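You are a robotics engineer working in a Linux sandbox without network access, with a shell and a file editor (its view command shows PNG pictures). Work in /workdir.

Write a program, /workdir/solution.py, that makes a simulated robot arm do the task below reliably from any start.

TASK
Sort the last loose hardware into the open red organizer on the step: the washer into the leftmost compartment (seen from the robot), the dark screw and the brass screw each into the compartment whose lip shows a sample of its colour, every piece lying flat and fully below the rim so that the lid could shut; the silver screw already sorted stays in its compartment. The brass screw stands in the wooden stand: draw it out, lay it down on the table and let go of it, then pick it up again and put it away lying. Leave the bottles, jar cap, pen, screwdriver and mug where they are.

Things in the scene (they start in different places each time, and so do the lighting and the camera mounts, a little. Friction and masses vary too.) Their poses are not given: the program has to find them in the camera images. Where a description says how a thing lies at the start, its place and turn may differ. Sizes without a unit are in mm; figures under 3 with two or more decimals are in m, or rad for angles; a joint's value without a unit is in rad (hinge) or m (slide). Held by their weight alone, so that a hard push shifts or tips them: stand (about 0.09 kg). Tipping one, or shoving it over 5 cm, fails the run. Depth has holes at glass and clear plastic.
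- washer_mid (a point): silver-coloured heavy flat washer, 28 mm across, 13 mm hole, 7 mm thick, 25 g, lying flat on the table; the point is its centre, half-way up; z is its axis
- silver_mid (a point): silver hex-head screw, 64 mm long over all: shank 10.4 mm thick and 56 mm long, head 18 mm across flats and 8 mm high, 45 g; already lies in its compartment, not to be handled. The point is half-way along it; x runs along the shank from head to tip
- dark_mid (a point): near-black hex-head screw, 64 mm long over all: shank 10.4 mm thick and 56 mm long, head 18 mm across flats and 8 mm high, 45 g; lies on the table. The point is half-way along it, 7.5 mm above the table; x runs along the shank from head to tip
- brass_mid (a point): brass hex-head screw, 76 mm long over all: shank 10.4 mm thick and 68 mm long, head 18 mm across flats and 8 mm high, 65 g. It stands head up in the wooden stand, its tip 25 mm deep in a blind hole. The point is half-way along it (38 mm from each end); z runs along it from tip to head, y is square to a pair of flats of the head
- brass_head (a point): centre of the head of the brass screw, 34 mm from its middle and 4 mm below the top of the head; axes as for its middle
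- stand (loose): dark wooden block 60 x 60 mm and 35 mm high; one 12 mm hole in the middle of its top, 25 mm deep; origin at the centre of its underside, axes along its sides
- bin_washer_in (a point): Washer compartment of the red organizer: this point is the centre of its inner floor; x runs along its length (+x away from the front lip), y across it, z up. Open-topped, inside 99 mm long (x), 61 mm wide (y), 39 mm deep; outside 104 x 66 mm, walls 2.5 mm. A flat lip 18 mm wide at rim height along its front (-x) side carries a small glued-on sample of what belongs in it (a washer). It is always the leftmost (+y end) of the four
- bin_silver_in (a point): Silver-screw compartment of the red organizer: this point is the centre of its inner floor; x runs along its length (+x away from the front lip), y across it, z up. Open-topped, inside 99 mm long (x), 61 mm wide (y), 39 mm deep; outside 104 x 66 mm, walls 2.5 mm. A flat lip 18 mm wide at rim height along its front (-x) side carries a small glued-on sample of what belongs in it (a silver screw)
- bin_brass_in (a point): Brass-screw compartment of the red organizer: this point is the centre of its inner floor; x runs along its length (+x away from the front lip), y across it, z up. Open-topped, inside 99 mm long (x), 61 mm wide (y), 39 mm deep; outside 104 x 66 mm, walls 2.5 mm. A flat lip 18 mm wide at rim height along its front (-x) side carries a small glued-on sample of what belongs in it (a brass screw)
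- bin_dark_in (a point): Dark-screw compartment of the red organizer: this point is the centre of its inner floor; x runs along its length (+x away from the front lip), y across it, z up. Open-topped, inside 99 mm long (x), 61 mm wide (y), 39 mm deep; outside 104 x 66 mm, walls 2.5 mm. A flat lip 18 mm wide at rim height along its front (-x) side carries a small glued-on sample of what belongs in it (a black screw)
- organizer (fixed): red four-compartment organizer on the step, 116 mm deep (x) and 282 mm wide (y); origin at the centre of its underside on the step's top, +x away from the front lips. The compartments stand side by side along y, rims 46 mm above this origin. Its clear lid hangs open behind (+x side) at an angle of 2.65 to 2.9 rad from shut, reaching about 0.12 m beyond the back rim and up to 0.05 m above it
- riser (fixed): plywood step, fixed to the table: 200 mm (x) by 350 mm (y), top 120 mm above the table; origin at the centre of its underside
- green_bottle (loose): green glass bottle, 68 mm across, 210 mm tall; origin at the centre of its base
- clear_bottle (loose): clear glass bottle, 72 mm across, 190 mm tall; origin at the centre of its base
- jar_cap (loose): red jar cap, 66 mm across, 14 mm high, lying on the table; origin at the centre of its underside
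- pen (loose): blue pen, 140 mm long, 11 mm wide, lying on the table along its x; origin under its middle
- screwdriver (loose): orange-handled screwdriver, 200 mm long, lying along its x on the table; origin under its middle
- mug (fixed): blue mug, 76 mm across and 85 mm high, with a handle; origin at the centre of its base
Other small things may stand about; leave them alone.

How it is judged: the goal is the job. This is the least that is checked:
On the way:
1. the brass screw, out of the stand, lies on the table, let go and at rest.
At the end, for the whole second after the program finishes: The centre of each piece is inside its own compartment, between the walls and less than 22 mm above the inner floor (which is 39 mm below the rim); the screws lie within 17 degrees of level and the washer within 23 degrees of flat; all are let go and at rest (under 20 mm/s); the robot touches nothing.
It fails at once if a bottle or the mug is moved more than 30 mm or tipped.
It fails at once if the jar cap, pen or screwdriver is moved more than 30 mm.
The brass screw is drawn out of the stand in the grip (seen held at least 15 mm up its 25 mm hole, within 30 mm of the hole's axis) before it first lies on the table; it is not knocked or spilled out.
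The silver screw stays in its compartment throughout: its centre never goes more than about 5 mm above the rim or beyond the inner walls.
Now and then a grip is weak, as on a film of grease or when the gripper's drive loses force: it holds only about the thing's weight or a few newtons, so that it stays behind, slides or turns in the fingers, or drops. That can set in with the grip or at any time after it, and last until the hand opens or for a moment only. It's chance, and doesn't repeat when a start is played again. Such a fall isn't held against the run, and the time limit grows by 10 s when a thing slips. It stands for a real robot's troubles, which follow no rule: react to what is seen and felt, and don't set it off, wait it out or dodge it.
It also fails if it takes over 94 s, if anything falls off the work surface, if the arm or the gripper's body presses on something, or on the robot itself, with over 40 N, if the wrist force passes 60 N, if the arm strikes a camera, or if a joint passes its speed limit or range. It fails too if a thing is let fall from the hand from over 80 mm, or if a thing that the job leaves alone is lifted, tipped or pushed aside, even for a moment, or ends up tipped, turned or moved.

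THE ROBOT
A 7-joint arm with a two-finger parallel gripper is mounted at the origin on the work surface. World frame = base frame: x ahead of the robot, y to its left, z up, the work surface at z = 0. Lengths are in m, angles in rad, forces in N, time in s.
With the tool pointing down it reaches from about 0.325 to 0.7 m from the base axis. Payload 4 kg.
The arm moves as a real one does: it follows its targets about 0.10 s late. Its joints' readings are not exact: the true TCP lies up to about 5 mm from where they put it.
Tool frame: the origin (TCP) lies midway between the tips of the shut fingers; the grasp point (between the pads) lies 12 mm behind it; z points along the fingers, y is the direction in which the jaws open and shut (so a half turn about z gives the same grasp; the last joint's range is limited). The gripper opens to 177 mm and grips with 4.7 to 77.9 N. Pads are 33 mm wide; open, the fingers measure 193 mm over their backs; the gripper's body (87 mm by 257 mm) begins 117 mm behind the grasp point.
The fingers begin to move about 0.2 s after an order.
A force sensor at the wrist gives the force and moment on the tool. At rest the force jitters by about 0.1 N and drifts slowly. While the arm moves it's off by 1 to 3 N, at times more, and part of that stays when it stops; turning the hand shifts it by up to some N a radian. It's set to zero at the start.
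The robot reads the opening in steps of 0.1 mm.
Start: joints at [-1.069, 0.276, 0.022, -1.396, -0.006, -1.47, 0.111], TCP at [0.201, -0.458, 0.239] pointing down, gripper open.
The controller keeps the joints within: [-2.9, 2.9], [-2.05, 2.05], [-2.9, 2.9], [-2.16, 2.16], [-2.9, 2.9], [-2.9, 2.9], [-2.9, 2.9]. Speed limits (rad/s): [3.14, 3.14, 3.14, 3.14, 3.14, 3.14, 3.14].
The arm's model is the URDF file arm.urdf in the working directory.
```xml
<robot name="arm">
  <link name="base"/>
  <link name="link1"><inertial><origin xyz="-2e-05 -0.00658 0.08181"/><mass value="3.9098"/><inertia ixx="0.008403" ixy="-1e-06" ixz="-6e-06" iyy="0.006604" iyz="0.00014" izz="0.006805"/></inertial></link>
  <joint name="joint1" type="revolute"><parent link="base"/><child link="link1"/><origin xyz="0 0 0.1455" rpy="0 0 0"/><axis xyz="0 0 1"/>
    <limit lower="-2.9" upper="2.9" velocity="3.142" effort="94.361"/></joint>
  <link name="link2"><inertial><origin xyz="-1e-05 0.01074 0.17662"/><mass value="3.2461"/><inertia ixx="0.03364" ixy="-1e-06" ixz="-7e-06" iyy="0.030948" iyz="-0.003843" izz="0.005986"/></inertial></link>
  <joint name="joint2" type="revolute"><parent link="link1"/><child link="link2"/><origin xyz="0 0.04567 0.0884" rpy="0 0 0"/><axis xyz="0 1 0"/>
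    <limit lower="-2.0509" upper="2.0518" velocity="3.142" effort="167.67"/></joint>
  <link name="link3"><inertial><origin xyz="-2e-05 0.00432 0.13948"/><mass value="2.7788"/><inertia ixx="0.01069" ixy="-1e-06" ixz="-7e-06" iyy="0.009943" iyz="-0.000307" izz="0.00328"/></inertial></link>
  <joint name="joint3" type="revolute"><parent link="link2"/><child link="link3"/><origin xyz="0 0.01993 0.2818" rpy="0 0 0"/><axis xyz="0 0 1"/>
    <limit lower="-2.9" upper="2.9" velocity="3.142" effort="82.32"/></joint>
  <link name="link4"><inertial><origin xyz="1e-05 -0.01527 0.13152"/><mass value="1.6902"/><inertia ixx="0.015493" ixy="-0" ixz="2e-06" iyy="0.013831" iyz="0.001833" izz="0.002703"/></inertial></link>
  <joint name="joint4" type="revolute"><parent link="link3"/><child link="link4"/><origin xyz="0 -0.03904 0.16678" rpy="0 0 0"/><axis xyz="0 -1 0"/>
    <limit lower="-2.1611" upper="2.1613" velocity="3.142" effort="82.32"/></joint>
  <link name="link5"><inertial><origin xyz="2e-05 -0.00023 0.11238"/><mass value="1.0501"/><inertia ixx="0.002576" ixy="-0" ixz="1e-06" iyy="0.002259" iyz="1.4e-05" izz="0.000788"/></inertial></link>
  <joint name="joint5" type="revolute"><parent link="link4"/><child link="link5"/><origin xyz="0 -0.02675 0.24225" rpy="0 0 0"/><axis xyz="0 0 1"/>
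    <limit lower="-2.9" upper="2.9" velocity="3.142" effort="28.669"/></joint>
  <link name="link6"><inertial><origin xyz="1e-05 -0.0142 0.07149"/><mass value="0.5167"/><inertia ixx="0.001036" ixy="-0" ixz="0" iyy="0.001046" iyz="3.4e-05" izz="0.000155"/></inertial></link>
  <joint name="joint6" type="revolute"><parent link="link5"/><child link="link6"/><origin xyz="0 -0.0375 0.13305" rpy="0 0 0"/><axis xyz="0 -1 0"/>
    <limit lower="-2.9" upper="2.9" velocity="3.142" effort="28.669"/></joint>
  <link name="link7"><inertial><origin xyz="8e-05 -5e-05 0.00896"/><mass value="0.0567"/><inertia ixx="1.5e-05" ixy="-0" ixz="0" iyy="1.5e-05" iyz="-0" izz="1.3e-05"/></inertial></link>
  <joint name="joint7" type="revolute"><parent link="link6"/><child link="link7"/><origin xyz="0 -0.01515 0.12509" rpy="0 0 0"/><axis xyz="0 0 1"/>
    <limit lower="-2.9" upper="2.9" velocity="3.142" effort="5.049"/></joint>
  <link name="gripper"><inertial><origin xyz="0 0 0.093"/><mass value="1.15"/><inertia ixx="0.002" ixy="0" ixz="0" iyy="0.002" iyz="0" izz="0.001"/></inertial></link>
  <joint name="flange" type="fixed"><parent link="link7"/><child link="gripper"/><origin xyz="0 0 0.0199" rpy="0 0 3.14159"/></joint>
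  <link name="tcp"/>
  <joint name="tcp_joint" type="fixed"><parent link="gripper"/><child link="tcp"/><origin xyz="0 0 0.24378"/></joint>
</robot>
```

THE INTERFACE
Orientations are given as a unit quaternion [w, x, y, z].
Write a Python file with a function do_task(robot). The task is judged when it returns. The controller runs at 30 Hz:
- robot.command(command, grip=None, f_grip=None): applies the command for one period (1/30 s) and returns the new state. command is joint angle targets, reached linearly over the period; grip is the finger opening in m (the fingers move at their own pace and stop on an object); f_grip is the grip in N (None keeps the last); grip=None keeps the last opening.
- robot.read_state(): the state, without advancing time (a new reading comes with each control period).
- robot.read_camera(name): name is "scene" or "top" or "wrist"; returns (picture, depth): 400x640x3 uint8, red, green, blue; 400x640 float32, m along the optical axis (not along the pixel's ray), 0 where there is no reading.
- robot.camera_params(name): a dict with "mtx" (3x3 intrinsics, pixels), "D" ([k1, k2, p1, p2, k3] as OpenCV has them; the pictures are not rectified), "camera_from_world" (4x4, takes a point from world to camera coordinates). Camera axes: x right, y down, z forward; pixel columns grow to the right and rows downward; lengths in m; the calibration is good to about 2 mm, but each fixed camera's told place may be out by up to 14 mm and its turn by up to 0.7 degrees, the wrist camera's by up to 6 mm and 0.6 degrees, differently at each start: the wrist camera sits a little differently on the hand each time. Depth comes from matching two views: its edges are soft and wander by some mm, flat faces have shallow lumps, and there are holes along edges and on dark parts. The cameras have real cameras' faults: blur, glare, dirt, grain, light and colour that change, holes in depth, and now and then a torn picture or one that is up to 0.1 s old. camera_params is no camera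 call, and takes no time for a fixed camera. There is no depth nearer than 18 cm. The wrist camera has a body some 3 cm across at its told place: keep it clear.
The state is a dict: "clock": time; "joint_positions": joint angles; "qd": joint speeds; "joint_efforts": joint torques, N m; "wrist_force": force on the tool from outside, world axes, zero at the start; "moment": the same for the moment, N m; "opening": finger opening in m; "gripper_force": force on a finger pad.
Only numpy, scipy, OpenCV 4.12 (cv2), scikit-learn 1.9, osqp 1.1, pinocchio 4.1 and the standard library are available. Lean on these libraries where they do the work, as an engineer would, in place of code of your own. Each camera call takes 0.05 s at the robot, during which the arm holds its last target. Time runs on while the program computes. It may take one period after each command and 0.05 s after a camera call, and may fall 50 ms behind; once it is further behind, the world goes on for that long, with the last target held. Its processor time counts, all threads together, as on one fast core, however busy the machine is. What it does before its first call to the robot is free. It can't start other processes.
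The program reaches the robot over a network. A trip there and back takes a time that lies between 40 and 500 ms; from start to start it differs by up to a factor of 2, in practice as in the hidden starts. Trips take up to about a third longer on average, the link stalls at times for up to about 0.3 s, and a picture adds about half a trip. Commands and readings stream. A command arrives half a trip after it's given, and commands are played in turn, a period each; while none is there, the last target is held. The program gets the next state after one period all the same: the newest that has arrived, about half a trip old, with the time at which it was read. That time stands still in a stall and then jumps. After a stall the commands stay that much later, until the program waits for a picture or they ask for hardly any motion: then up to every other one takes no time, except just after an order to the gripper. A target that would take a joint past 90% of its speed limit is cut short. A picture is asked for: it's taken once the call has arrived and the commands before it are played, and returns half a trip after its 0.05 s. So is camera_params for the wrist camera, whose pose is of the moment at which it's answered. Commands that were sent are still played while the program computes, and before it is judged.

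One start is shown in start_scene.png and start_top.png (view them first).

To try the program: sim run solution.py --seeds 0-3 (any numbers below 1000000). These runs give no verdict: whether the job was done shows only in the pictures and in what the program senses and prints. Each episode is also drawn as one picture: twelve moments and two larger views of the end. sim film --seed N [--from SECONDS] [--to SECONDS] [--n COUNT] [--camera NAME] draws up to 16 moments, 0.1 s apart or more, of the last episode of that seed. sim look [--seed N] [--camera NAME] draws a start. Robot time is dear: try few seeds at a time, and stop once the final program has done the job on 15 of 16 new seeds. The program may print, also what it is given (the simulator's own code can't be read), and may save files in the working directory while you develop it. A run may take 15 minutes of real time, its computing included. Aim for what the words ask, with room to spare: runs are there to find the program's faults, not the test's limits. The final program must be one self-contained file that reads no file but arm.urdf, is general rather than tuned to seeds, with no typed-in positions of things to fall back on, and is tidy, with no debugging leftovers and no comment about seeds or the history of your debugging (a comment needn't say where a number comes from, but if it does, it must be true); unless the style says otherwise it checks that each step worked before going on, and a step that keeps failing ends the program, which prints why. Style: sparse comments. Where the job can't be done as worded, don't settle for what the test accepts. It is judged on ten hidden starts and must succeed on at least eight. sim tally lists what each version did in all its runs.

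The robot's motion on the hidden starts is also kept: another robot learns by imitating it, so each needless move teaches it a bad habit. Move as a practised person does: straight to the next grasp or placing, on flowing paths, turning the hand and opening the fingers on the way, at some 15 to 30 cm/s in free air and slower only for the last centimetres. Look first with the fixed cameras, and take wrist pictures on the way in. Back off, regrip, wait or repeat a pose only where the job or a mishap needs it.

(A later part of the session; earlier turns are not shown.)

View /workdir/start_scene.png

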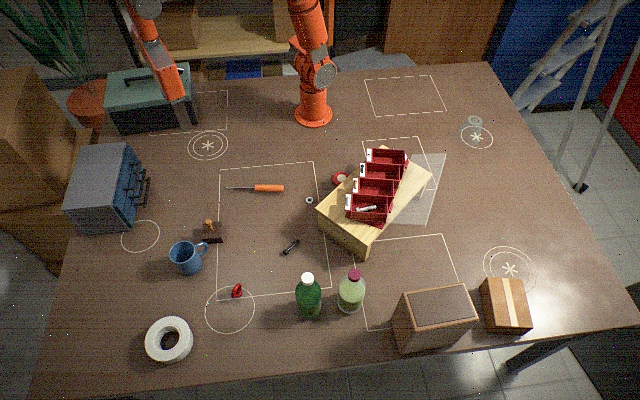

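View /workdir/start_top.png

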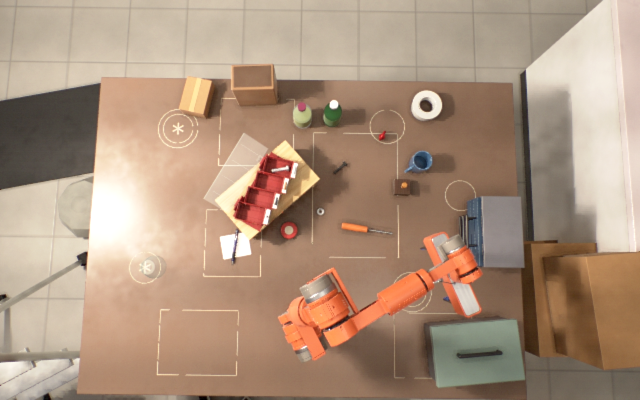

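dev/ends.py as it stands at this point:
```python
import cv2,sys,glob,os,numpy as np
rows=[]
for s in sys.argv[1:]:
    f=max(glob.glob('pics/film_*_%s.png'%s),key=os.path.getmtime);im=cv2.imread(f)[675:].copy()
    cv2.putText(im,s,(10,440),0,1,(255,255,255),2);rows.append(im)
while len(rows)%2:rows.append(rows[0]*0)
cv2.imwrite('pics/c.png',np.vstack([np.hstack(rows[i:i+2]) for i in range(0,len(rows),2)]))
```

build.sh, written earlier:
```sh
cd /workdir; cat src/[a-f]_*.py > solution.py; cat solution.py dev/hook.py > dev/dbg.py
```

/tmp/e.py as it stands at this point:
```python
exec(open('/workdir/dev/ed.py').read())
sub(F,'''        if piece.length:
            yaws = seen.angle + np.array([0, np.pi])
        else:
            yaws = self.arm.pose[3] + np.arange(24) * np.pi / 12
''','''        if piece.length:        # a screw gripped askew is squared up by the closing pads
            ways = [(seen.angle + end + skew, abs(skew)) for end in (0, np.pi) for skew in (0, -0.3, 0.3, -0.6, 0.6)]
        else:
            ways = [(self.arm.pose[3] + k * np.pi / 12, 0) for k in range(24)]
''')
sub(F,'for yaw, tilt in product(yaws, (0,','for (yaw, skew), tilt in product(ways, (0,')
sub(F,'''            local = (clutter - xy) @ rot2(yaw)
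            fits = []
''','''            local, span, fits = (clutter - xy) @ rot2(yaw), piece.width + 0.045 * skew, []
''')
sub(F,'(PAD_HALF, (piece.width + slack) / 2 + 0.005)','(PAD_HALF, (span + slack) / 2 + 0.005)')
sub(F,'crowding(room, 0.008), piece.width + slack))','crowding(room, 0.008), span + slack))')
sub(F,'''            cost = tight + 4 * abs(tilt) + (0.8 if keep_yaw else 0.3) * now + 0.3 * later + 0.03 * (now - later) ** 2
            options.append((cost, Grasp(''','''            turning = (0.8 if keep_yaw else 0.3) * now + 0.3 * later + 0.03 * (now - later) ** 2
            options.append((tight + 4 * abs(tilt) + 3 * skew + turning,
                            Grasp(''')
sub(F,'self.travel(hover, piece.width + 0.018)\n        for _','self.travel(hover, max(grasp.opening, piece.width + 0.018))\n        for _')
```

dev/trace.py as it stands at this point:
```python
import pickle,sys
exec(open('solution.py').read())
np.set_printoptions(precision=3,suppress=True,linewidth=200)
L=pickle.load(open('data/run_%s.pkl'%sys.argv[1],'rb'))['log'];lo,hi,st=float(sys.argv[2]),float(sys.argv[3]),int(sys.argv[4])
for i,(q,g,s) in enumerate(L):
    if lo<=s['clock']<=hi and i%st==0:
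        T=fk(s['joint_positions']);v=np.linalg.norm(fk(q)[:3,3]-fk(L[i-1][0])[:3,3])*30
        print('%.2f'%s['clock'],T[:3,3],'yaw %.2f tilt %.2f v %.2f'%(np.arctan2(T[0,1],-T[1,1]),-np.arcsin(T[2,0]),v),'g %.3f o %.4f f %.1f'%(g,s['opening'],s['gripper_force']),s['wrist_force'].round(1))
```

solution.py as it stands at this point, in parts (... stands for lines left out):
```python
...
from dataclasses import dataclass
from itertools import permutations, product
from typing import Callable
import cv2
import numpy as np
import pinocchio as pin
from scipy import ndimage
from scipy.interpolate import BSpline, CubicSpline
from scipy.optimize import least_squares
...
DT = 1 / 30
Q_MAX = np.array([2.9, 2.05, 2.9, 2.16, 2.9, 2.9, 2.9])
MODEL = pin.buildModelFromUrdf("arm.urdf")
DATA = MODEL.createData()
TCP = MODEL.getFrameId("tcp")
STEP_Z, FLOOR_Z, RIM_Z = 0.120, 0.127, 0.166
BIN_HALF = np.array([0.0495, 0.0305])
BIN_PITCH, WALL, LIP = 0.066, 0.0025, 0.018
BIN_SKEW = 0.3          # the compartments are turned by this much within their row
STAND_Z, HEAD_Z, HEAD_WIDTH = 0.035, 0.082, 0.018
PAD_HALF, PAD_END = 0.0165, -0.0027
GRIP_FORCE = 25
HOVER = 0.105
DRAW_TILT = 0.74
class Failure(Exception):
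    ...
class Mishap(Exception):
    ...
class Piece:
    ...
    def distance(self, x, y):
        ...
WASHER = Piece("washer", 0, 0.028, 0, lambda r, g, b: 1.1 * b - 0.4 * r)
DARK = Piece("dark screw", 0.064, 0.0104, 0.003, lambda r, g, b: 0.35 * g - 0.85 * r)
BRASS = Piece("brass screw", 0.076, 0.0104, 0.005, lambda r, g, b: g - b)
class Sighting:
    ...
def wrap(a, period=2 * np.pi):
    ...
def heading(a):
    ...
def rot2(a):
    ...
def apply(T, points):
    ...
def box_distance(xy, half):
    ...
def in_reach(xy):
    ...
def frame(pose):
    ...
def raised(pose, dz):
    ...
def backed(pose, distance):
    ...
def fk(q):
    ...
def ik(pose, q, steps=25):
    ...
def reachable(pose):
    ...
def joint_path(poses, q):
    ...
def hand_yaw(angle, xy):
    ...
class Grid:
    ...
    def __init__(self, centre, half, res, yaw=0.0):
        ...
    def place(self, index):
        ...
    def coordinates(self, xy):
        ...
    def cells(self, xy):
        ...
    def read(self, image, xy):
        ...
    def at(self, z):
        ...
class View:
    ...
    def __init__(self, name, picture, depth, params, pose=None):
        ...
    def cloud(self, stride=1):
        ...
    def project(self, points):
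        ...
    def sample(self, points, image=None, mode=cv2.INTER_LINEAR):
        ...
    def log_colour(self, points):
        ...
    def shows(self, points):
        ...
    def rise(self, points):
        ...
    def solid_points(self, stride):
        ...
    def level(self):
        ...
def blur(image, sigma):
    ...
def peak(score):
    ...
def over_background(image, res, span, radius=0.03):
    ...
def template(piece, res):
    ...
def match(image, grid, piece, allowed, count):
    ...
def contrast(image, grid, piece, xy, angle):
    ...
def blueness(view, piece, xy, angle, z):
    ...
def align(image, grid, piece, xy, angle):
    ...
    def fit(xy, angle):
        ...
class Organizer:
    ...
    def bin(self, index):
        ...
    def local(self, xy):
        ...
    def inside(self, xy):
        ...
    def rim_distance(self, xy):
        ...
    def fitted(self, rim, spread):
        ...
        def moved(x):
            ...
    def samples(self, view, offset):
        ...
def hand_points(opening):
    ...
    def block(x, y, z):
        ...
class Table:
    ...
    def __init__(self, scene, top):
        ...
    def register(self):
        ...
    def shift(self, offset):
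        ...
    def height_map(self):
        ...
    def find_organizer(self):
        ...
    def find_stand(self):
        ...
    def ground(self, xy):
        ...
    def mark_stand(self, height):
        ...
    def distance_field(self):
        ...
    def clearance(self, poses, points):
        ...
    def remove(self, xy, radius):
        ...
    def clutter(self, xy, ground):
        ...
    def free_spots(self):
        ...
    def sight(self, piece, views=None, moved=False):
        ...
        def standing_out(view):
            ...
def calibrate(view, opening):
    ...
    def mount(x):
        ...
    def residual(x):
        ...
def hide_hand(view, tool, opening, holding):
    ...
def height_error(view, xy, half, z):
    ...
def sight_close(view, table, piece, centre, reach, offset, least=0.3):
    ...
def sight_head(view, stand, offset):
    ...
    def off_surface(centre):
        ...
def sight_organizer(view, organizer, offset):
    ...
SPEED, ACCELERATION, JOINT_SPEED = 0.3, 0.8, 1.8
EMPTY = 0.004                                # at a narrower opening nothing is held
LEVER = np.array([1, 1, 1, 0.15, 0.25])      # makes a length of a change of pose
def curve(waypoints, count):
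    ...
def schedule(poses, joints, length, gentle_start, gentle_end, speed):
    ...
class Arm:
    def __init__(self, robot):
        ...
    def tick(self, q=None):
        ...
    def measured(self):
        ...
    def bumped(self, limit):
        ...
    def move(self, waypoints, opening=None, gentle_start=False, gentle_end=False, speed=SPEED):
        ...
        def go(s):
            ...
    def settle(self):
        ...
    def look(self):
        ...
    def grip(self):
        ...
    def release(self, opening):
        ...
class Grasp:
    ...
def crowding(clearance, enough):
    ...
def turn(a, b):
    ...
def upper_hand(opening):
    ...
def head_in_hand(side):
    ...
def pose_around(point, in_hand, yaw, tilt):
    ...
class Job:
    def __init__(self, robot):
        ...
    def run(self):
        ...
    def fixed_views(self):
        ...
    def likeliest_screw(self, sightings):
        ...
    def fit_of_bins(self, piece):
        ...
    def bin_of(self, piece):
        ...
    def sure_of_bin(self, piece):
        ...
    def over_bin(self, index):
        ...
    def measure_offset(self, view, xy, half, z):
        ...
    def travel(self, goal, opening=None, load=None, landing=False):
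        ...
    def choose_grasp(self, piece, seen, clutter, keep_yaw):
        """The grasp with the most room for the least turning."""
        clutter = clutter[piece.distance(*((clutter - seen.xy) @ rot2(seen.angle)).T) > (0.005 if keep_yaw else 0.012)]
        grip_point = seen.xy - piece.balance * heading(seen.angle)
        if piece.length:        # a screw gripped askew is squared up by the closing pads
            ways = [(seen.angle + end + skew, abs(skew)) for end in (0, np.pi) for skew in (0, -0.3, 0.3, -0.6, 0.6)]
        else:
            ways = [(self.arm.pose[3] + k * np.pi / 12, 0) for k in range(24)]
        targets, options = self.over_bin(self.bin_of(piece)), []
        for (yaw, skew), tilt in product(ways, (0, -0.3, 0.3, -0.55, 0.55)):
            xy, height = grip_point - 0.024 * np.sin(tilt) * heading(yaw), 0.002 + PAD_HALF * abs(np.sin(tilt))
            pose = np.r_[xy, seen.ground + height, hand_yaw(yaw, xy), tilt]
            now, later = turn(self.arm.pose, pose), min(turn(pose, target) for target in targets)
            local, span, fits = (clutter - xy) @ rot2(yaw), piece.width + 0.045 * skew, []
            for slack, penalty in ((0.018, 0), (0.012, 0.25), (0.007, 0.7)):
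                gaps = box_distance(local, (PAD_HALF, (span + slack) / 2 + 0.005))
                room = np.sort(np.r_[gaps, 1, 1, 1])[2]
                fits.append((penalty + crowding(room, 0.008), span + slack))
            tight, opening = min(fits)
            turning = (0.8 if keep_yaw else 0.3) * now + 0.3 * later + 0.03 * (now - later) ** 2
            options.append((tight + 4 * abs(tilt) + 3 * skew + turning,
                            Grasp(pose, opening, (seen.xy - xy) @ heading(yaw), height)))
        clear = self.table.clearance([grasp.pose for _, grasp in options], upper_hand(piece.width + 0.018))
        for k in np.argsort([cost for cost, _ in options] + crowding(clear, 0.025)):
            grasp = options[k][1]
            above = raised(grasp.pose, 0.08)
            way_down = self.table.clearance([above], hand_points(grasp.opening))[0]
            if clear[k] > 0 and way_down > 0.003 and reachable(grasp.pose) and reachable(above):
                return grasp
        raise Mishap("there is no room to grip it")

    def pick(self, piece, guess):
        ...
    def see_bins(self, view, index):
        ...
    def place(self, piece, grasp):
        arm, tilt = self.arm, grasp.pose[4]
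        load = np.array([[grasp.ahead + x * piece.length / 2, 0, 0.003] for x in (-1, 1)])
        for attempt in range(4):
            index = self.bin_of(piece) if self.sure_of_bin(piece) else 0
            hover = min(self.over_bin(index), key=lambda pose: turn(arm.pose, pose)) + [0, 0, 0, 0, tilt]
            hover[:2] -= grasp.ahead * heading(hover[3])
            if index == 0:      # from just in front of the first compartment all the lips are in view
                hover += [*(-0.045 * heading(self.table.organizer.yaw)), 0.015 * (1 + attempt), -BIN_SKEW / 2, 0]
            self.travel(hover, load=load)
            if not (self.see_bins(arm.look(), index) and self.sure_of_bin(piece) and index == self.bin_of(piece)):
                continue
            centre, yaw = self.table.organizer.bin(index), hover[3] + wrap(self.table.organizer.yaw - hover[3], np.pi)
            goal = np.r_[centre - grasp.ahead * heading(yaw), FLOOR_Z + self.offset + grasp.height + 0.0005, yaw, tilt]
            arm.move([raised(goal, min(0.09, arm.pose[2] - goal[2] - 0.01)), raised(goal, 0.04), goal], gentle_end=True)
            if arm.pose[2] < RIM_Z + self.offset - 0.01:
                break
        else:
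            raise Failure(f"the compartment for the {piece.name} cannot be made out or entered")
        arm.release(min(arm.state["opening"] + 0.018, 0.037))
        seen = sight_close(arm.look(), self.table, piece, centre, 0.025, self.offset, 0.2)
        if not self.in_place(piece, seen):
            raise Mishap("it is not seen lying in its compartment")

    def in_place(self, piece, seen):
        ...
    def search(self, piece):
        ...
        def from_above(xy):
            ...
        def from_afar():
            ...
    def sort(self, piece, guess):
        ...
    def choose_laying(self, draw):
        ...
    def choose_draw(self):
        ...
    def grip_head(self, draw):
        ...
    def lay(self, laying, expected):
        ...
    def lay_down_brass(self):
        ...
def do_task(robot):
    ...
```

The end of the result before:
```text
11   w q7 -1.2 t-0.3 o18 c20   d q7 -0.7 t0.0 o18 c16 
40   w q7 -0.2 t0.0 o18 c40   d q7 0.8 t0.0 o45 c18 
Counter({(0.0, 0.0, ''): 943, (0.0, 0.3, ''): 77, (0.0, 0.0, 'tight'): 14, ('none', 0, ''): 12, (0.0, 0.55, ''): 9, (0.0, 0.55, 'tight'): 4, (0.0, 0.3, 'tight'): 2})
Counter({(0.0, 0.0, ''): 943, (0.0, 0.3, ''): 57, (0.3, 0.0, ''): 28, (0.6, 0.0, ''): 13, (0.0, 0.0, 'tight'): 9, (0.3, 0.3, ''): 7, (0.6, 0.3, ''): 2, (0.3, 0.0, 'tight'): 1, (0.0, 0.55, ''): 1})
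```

```bash
cd /workdir && export OMP_NUM_THREADS=1; cat > /tmp/e.py <<'EOF'
exec(open('/workdir/dev/ed.py').read())
sub(F,'+ 3 * skew +','+ 2 * skew +')
EOF
python /tmp/e.py; sh dev/build.sh; python dev/dry.py 0 41 | cut -c1-210 | awk -F'|' '{print $1,$4,$6,$9}' | grep -v "t0.0 o18.*t0.0 o18.*t0.0 o18"; sim run dev/dbg.py --seeds 204-205 > /tmp/o.txt; cat /tmp/o.txt; cat > dev/peaks.py <<'EOF'
import pickle,numpy as np,sys
exec(open('solution.py').read())
for k in sys.argv[1:]:
  R=pickle.load(open('data/run_%s.pkl'%k,'rb'));last=-9;print(k)
  for q,g,s in R['log']:
    f=np.linalg.norm(s['wrist_force'])
    if f>7 and s['clock']>last+.15:last=s['clock'];print(round(s['clock'],2),fk(s['joint_positions'])[:3,3].round(4),np.round(s['wrist_force'],1),g)
EOF
python dev/peaks.py $(grep key /tmp/o.txt | awk '{print $3}')
```

```text
11   w q7 -1.2 t-0.3 o18 c20   d q7 -0.7 t0.0 o18 c16   b q7 -0.9 t0.0 o18 c40 
40   w q7 -0.2 t0.0 o18 c40   d q7 0.8 t0.0 o45 c18   b q7 2.1 t0.0 o18 c40 
seed 204: ran (39.46 s, 0.99 s of it while the program computed)
  peaks (forces smoothed over 0.04 s; joint_speed as a share of its limit): {'wrist_N': 4.99, 'joint_speed': 0.43}
  printed:
      4.0   sight_close ('washer', 0.04, 'off -3.1', ('0.95', array([ 0.449 , -0.0166]), array([-7.6,  3.4]), '0.00', 0.0))
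      4.0   choose_grasp (array([ 0.449 , -0.0166,  0.002 ,  0.679 ,  0.    ]), 0.046, array([0.0246], dtype=float32))
      5.7   grip (0.026307, 25.0)
      8.2   see_bins (True, 0, 'off -4.6', [[-0.2, 1.0, -0.8], [1.0, -0.8, -1.0]])
     10.0   sight_close ('washer', 0.025, 'off -4.6', ('0.98', array([0.4655, 0.2513]), array([-0.4,  1. ]), '0.00', 0.127))
     13.6   sight_close ('dark screw', 0.04, 'off -4.0', ('0.94', array([ 0.5283, -0.1933]), array([-8.2453,  4.5097]), '1.23', 0.0))
     13.6   choose_grasp (array([ 0.5273, -0.1961,  0.002 ,  1.234 ,  0.    ]), 0.028, array([0.04], dtype=float32))
     15.3   grip (0.009879, 25.0)
     18.4   see_bins (True, 2, 'off -4.6', [[-0.7, 1.0, -0.8], [2.0, -0.8, -1.0]])
     20.0   sight_close ('dark screw', 0.025, 'off -4.6', ('0.75', array([0.5541, 0.1479]), array([-1.3977, -2.4886]), '1.08', 0.127))
     20.1   choose_draw (array([ 0.5509, -0.357 ,  0.0704,  0.2856, -0.74  ]), array([ 0.4697, -0.2825,  0.013 ,  0.6856,  0.74  ]))
     23.5   sight_head (array([ 0.5561, -0.3555,  0.0766]), array([3.7317, 1.1016]))
     25.1   grip (0.018204, 24.9)
     30.5   sight_close ('brass screw', 0.04, 'off -3.8', ('0.96', array([ 0.4556, -0.301 ]), array([ 3.242 , -4.4266]), '3.82', 0.0))
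     30.5   choose_grasp (array([ 0.4595, -0.2979,  0.002 ,  0.6804,  0.    ]), 0.028, array([0.04], dtype=float32))
     32.2   grip (0.009879, 25.0)
     35.4   see_bins (True, 1, 'off -4.4', [[-0.7, 1.0, -0.8], [2.0, -0.8, -1.0]])
     37.1   sight_close ('brass screw', 0.025, 'off -4.4', ('0.62', array([0.5113, 0.201 ]), array([-0.25 ,  0.299]), '4.21', 0.127))
     38.1 Each piece was seen lying in its compartment.
     38.1 key 72888
seed 205: ran (38.38 s, 1.22 s of it while the program computed)
  peaks (forces smoothed over 0.04 s; joint_speed as a share of its limit): {'wrist_N': 6.46, 'joint_speed': 0.52}
  printed:
      2.9   sight_close ('washer', 0.04, 'off -3.7', ('0.99', array([ 0.3532, -0.3226]), array([-2.4,  2. ]), '0.00', 0.0))
      2.9   choose_grasp (array([ 0.3532, -0.3226,  0.002 , -0.3682,  0.    ]), 0.046, array([0.04], dtype=float32))
      4.6   grip (0.026529, 25.0)
      7.5   see_bins (True, 0, 'off -4.4', [[-0.9, 1.0, -0.8], [-1.0, -1.0, 1.0]])
      9.3   sight_close ('washer', 0.025, 'off -4.4', ('0.77', array([0.4763, 0.1473]), array([0., 1.]), '0.00', 0.127))
      9.5   sight_close ('dark screw', 0.3, 'off -4.4', ('0.82', array([ 0.5501, -0.1765]), array([127.1309, 169.8161]), '2.74', 0.0))
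     12.8   sight_close ('dark screw', 0.04, 'off -4.3', ('0.70', array([ 0.5485, -0.1755]), array([-1.6299,  0.9693]), '2.71', 0.0))
     12.8   choose_grasp (array([ 0.5512, -0.1767,  0.002 , -1.0306,  0.    ]), 0.055, array([0.016], dtype=float32))
     14.6   grip (0.009879, 25.0)
     17.5   see_bins (True, 2, 'off -4.4', [[-1.3, 1.8, -0.7], [-1.9, -1.9, 2.0]])
     19.2   sight_close ('dark screw', 0.025, 'off -4.4', ('0.59', array([0.5673, 0.0526]), array([2.8364, 4.1328]), '1.00', 0.127))
     19.2   choose_draw (array([ 0.4861, -0.4134,  0.0704, -2.9068,  0.74  ]), array([ 0.4156, -0.3148,  0.013 , -2.5068, -0.74  ]))
     22.7   sight_head (array([ 0.4925, -0.4064,  0.0806]), array([4.9412, 6.6301]))
     24.4   grip (0.017982, 25.0)
     29.7   sight_close ('brass screw', 0.04, 'off -4.0', ('0.96', array([ 0.3982, -0.3234]), array([0.5528, 4.5995]), '3.83', 0.0))
     29.7   choose_grasp (array([ 0.402 , -0.3202,  0.002 , -2.4492,  0.    ]), 0.028, array([0.04], dtype=float32))
     31.4   grip (0.009879, 25.0)
     34.3   see_bins (True, 3, 'off -4.7', [[-1.8, 2.2, -0.6], [-2.8, -2.8, 3.0]])
     36.0   sight_close ('brass screw', 0.025, 'off -4.7', ('0.81', array([ 0.6061, -0.0031]), array([-0.9603, -0.6393]), '4.17', 0.127))
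     37.0 Each piece was seen lying in its compartment.
     37.0 key 27626
seed 204 drawn, picture: /workdir/pics/film_86_204.png
seed 205 drawn, picture: /workdir/pics/film_86_205.png
2 run
72888
22.68 [ 0.5003 -0.2835  0.1537] [-5.  -5.4 -0.6] 0.036
27626
1.79 [ 0.2397 -0.4254  0.2032] [ 3.  -6.7 -0.8] 0.046
21.27 [ 0.5    -0.1844  0.187 ] [ 3.8  7.6 -1.1] 0.036
```

```bash
cd /workdir && export OMP_NUM_THREADS=1; cat > /tmp/e.py <<'EOF'
exec(open('/workdir/dev/ed.py').read())
sub(F,'grasp.height + 0.0005, yaw','grasp.height + 0.001, yaw')
EOF
python /tmp/e.py; sh dev/build.sh; awk 'length>120{print FNR": "length}' solution.py; sed -n '/def choose_grasp/,/def see_bins/p' solution.py; md5sum solution.py; sim run solution.py --seeds 300-303 | grep -v drawn; python dev/ends.py 300 301 302 303
```

View /workdir/pics/c.png

```text
    def choose_grasp(self, piece, seen, clutter, keep_yaw):
        """The grasp with the most room for the least turning."""
        clutter = clutter[piece.distance(*((clutter - seen.xy) @ rot2(seen.angle)).T) > (0.005 if keep_yaw else 0.012)]
        grip_point = seen.xy - piece.balance * heading(seen.angle)
        if piece.length:        # a screw gripped askew is squared up by the closing pads
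            ways = [(seen.angle + end + skew, abs(skew)) for end in (0, np.pi) for skew in (0, -0.3, 0.3, -0.6, 0.6)]
        else:
            ways = [(self.arm.pose[3] + k * np.pi / 12, 0) for k in range(24)]
        targets, options = self.over_bin(self.bin_of(piece)), []
        for (yaw, skew), tilt in product(ways, (0, -0.3, 0.3, -0.55, 0.55)):
            xy, height = grip_point - 0.024 * np.sin(tilt) * heading(yaw), 0.002 + PAD_HALF * abs(np.sin(tilt))
            pose = np.r_[xy, seen.ground + height, hand_yaw(yaw, xy), tilt]
            now, later = turn(self.arm.pose, pose), min(turn(pose, target) for target in targets)
            local, span, fits = (clutter - xy) @ rot2(yaw), piece.width + 0.045 * skew, []
            for slack, penalty in ((0.018, 0), (0.012, 0.25), (0.007, 0.7)):
                gaps = box_distance(local, (PAD_HALF, (span + slack) / 2 + 0.005))
                room = np.sort(np.r_[gaps, 1, 1, 1])[2]
                fits.append((penalty + crowding(room, 0.008), span + slack))
            tight, opening = min(fits)
            turning = (0.8 if keep_yaw else 0.3) * now + 0.3 * later + 0.03 * (now - later) ** 2
            options.append((tight + 4 * abs(tilt) + 2 * skew + turning,
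                            Grasp(pose, opening, (seen.xy - xy) @ heading(yaw), height)))
        clear = self.table.clearance([grasp.pose for _, grasp in options], upper_hand(piece.width + 0.018))
        for k in np.argsort([cost for cost, _ in options] + crowding(clear, 0.025)):
            grasp = options[k][1]
            above = raised(grasp.pose, 0.08)
            way_down = self.table.clearance([above], hand_points(grasp.opening))[0]
            if clear[k] > 0 and way_down > 0.003 and reachable(grasp.pose) and reachable(above):
                return grasp
        raise Mishap("there is no room to grip it")

    def pick(self, piece, guess):
        table, arm = self.table, self.arm
        grasp = self.choose_grasp(piece, guess, table.clutter(guess.xy, guess.ground), False)
        hover = raised(grasp.pose, HOVER if guess.ground == 0 else 0.08)
        short = hover - [*(0.025 * heading(hover[3])), 0, 0, 0]     # the fingers hide none of it from here
        if piece.length and table.clearance([raised(short, -0.02)], hand_points(0.03))[0] > 0.015 and reachable(short):
            hover = short
        if np.linalg.norm((hover - arm.pose) * LEVER) > 0.035 or arm.opening < piece.width:
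            self.travel(hover, max(grasp.opening, piece.width + 0.018))
        for _ in range(2):
            view = arm.look()
            self.measure_offset(view, guess.xy, 0.04, guess.ground)
            seen = sight_close(view, table, piece, guess.xy, 0.04, self.offset)
            if seen:
                break
        else:
            self.ruled_out.append(guess.xy)
            raise Mishap("it is not where it was expected")
        if not self.first_view and np.linalg.norm(seen.xy - guess.xy) < 0.025:
            table.shift(seen.xy - guess.xy)
        self.first_view = self.first_view or view
        points = view.solid_points(2)
        points = points[(abs(points[:, 2] - seen.ground - self.offset - 0.03) < 0.025)
                        & (np.linalg.norm(points[:, :2] - seen.xy, axis=1) < 0.06)]
        grasp = self.choose_grasp(piece, seen, points[:, :2], True)
        goal = raised(grasp.pose, self.offset)
        drop = arm.pose[2] - goal[2]
        cramped = seen.ground == FLOOR_Z or grasp.opening < piece.width + 0.015
        arrived = arm.move([raised(goal, 0.75 * drop), raised(goal, 0.3 * drop), goal], grasp.opening,
                           gentle_end=True, speed=0.04 if cramped else SPEED)
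        if not arrived and arm.pose[2] > goal[2] + 0.003:
            raise Mishap("the fingers landed on something")
        width = arm.grip()
        if not piece.width - 0.004 < width < max(piece.width + 0.003, 0.022):
            arm.release(grasp.opening)
            raise Mishap("the fingers did not close on it")
        table.remove(seen.xy, piece.length / 2 + 0.02)
        self.handled.add(piece)
        return grasp

    def see_bins(self, view, index):
b7756e786ae007bb451731963b9e2dd2  solution.py
seed 300: ran (39.6 s, 0.98 s of it while the program computed)
  peaks (forces smoothed over 0.04 s; joint_speed as a share of its limit): {'wrist_N': 4.05, 'joint_speed': 0.52}
  printed:
    Each piece was seen lying in its compartment.
seed 301: ran (39.78 s, 0.97 s of it while the program computed)
  peaks (forces smoothed over 0.04 s; joint_speed as a share of its limit): {'wrist_N': 5.86, 'joint_speed': 0.43}
  printed:
    Each piece was seen lying in its compartment.
seed 302: ran (43.2 s, 0.98 s of it while the program computed)
  peaks (forces smoothed over 0.04 s; joint_speed as a share of its limit): {'wrist_N': 5.3, 'joint_speed': 0.58}
  printed:
    The brass screw: it slipped out of the fingers.
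    Each piece was seen lying in its compartment.
seed 303: ran (45.15 s, 0.97 s of it while the program computed)
  peaks (forces smoothed over 0.04 s; joint_speed as a share of its limit): {'wrist_N': 3.09, 'joint_speed': 0.48}
  printed:
    The washer: it slipped out of the fingers.
    Each piece was seen lying in its compartment.
4 run
```

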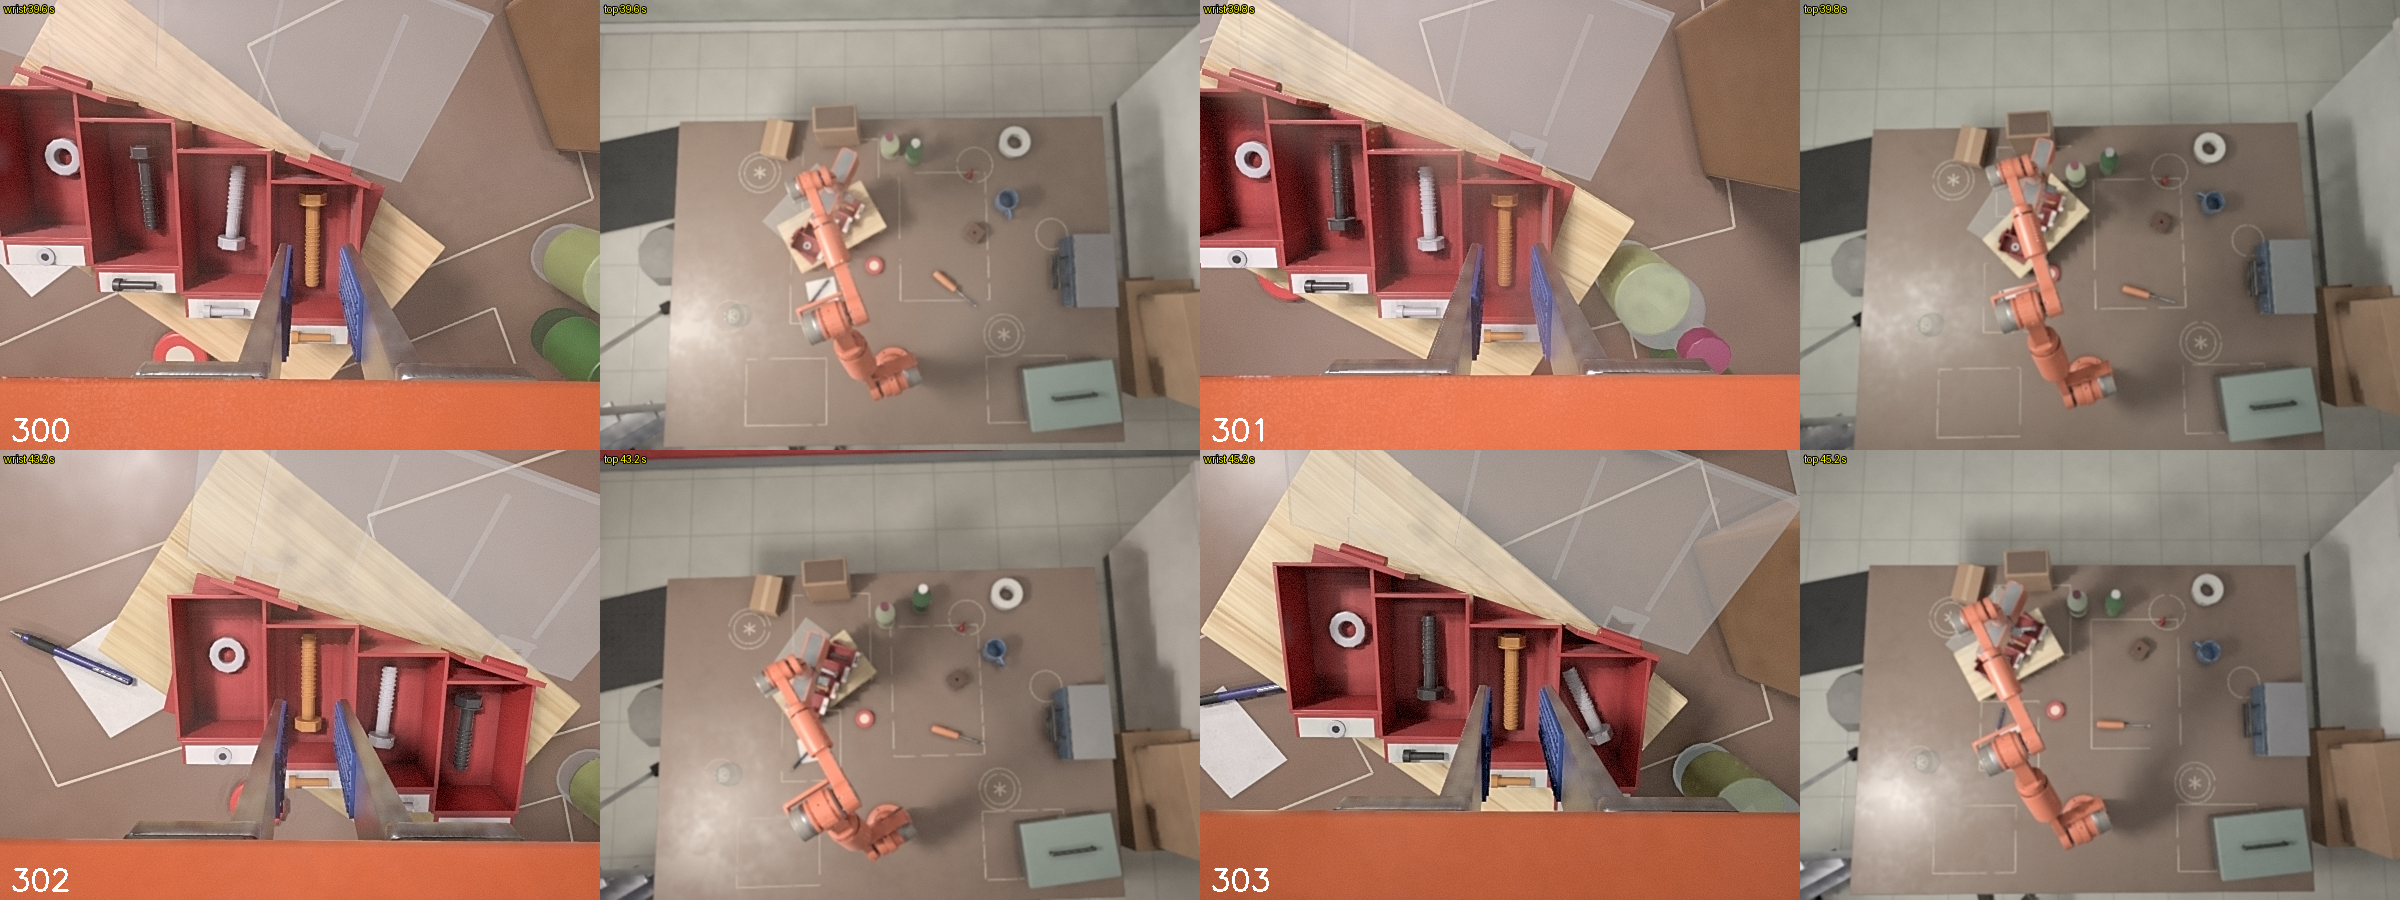

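```bash
cd /workdir && sim film --seed 302 --from 24 --to 37 --n 16 --camera wrist; cp pics/$(ls -t pics | grep part | head -1) pics/d.png; sim run solution.py --seeds 304-307 | grep -v drawn; python dev/ends.py 304 305 306 307
```

View /workdir/pics/d.png

View /workdir/pics/c.png

```text
picture: /workdir/pics/part_4_302.png
seed 304: ran (45.13 s, 1.24 s of it while the program computed)
  peaks (forces smoothed over 0.04 s; joint_speed as a share of its limit): {'wrist_N': 4.92, 'joint_speed': 0.51}
  printed:
    The washer: it slipped out of the fingers.
    Each piece was seen lying in its compartment.
seed 305: ran (41.16 s, 1.02 s of it while the program computed)
  peaks (forces smoothed over 0.04 s; joint_speed as a share of its limit): {'wrist_N': 6.55, 'joint_speed': 0.4}
  printed:
    Each piece was seen lying in its compartment.
seed 306: ran (44.34 s, 1.25 s of it while the program computed)
  peaks (forces smoothed over 0.04 s; joint_speed as a share of its limit): {'wrist_N': 5.49, 'joint_speed': 0.5}
  printed:
    The brass screw: it slipped out of the fingers.
    Each piece was seen lying in its compartment.
seed 307: ran (44.01 s, 1.27 s of it while the program computed)
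  peaks (forces smoothed over 0.04 s; joint_speed as a share of its limit): {'wrist_N': 4.91, 'joint_speed': 0.42}
  printed:
    The washer: it slipped out of the fingers.
    Each piece was seen lying in its compartment.
4 run
```

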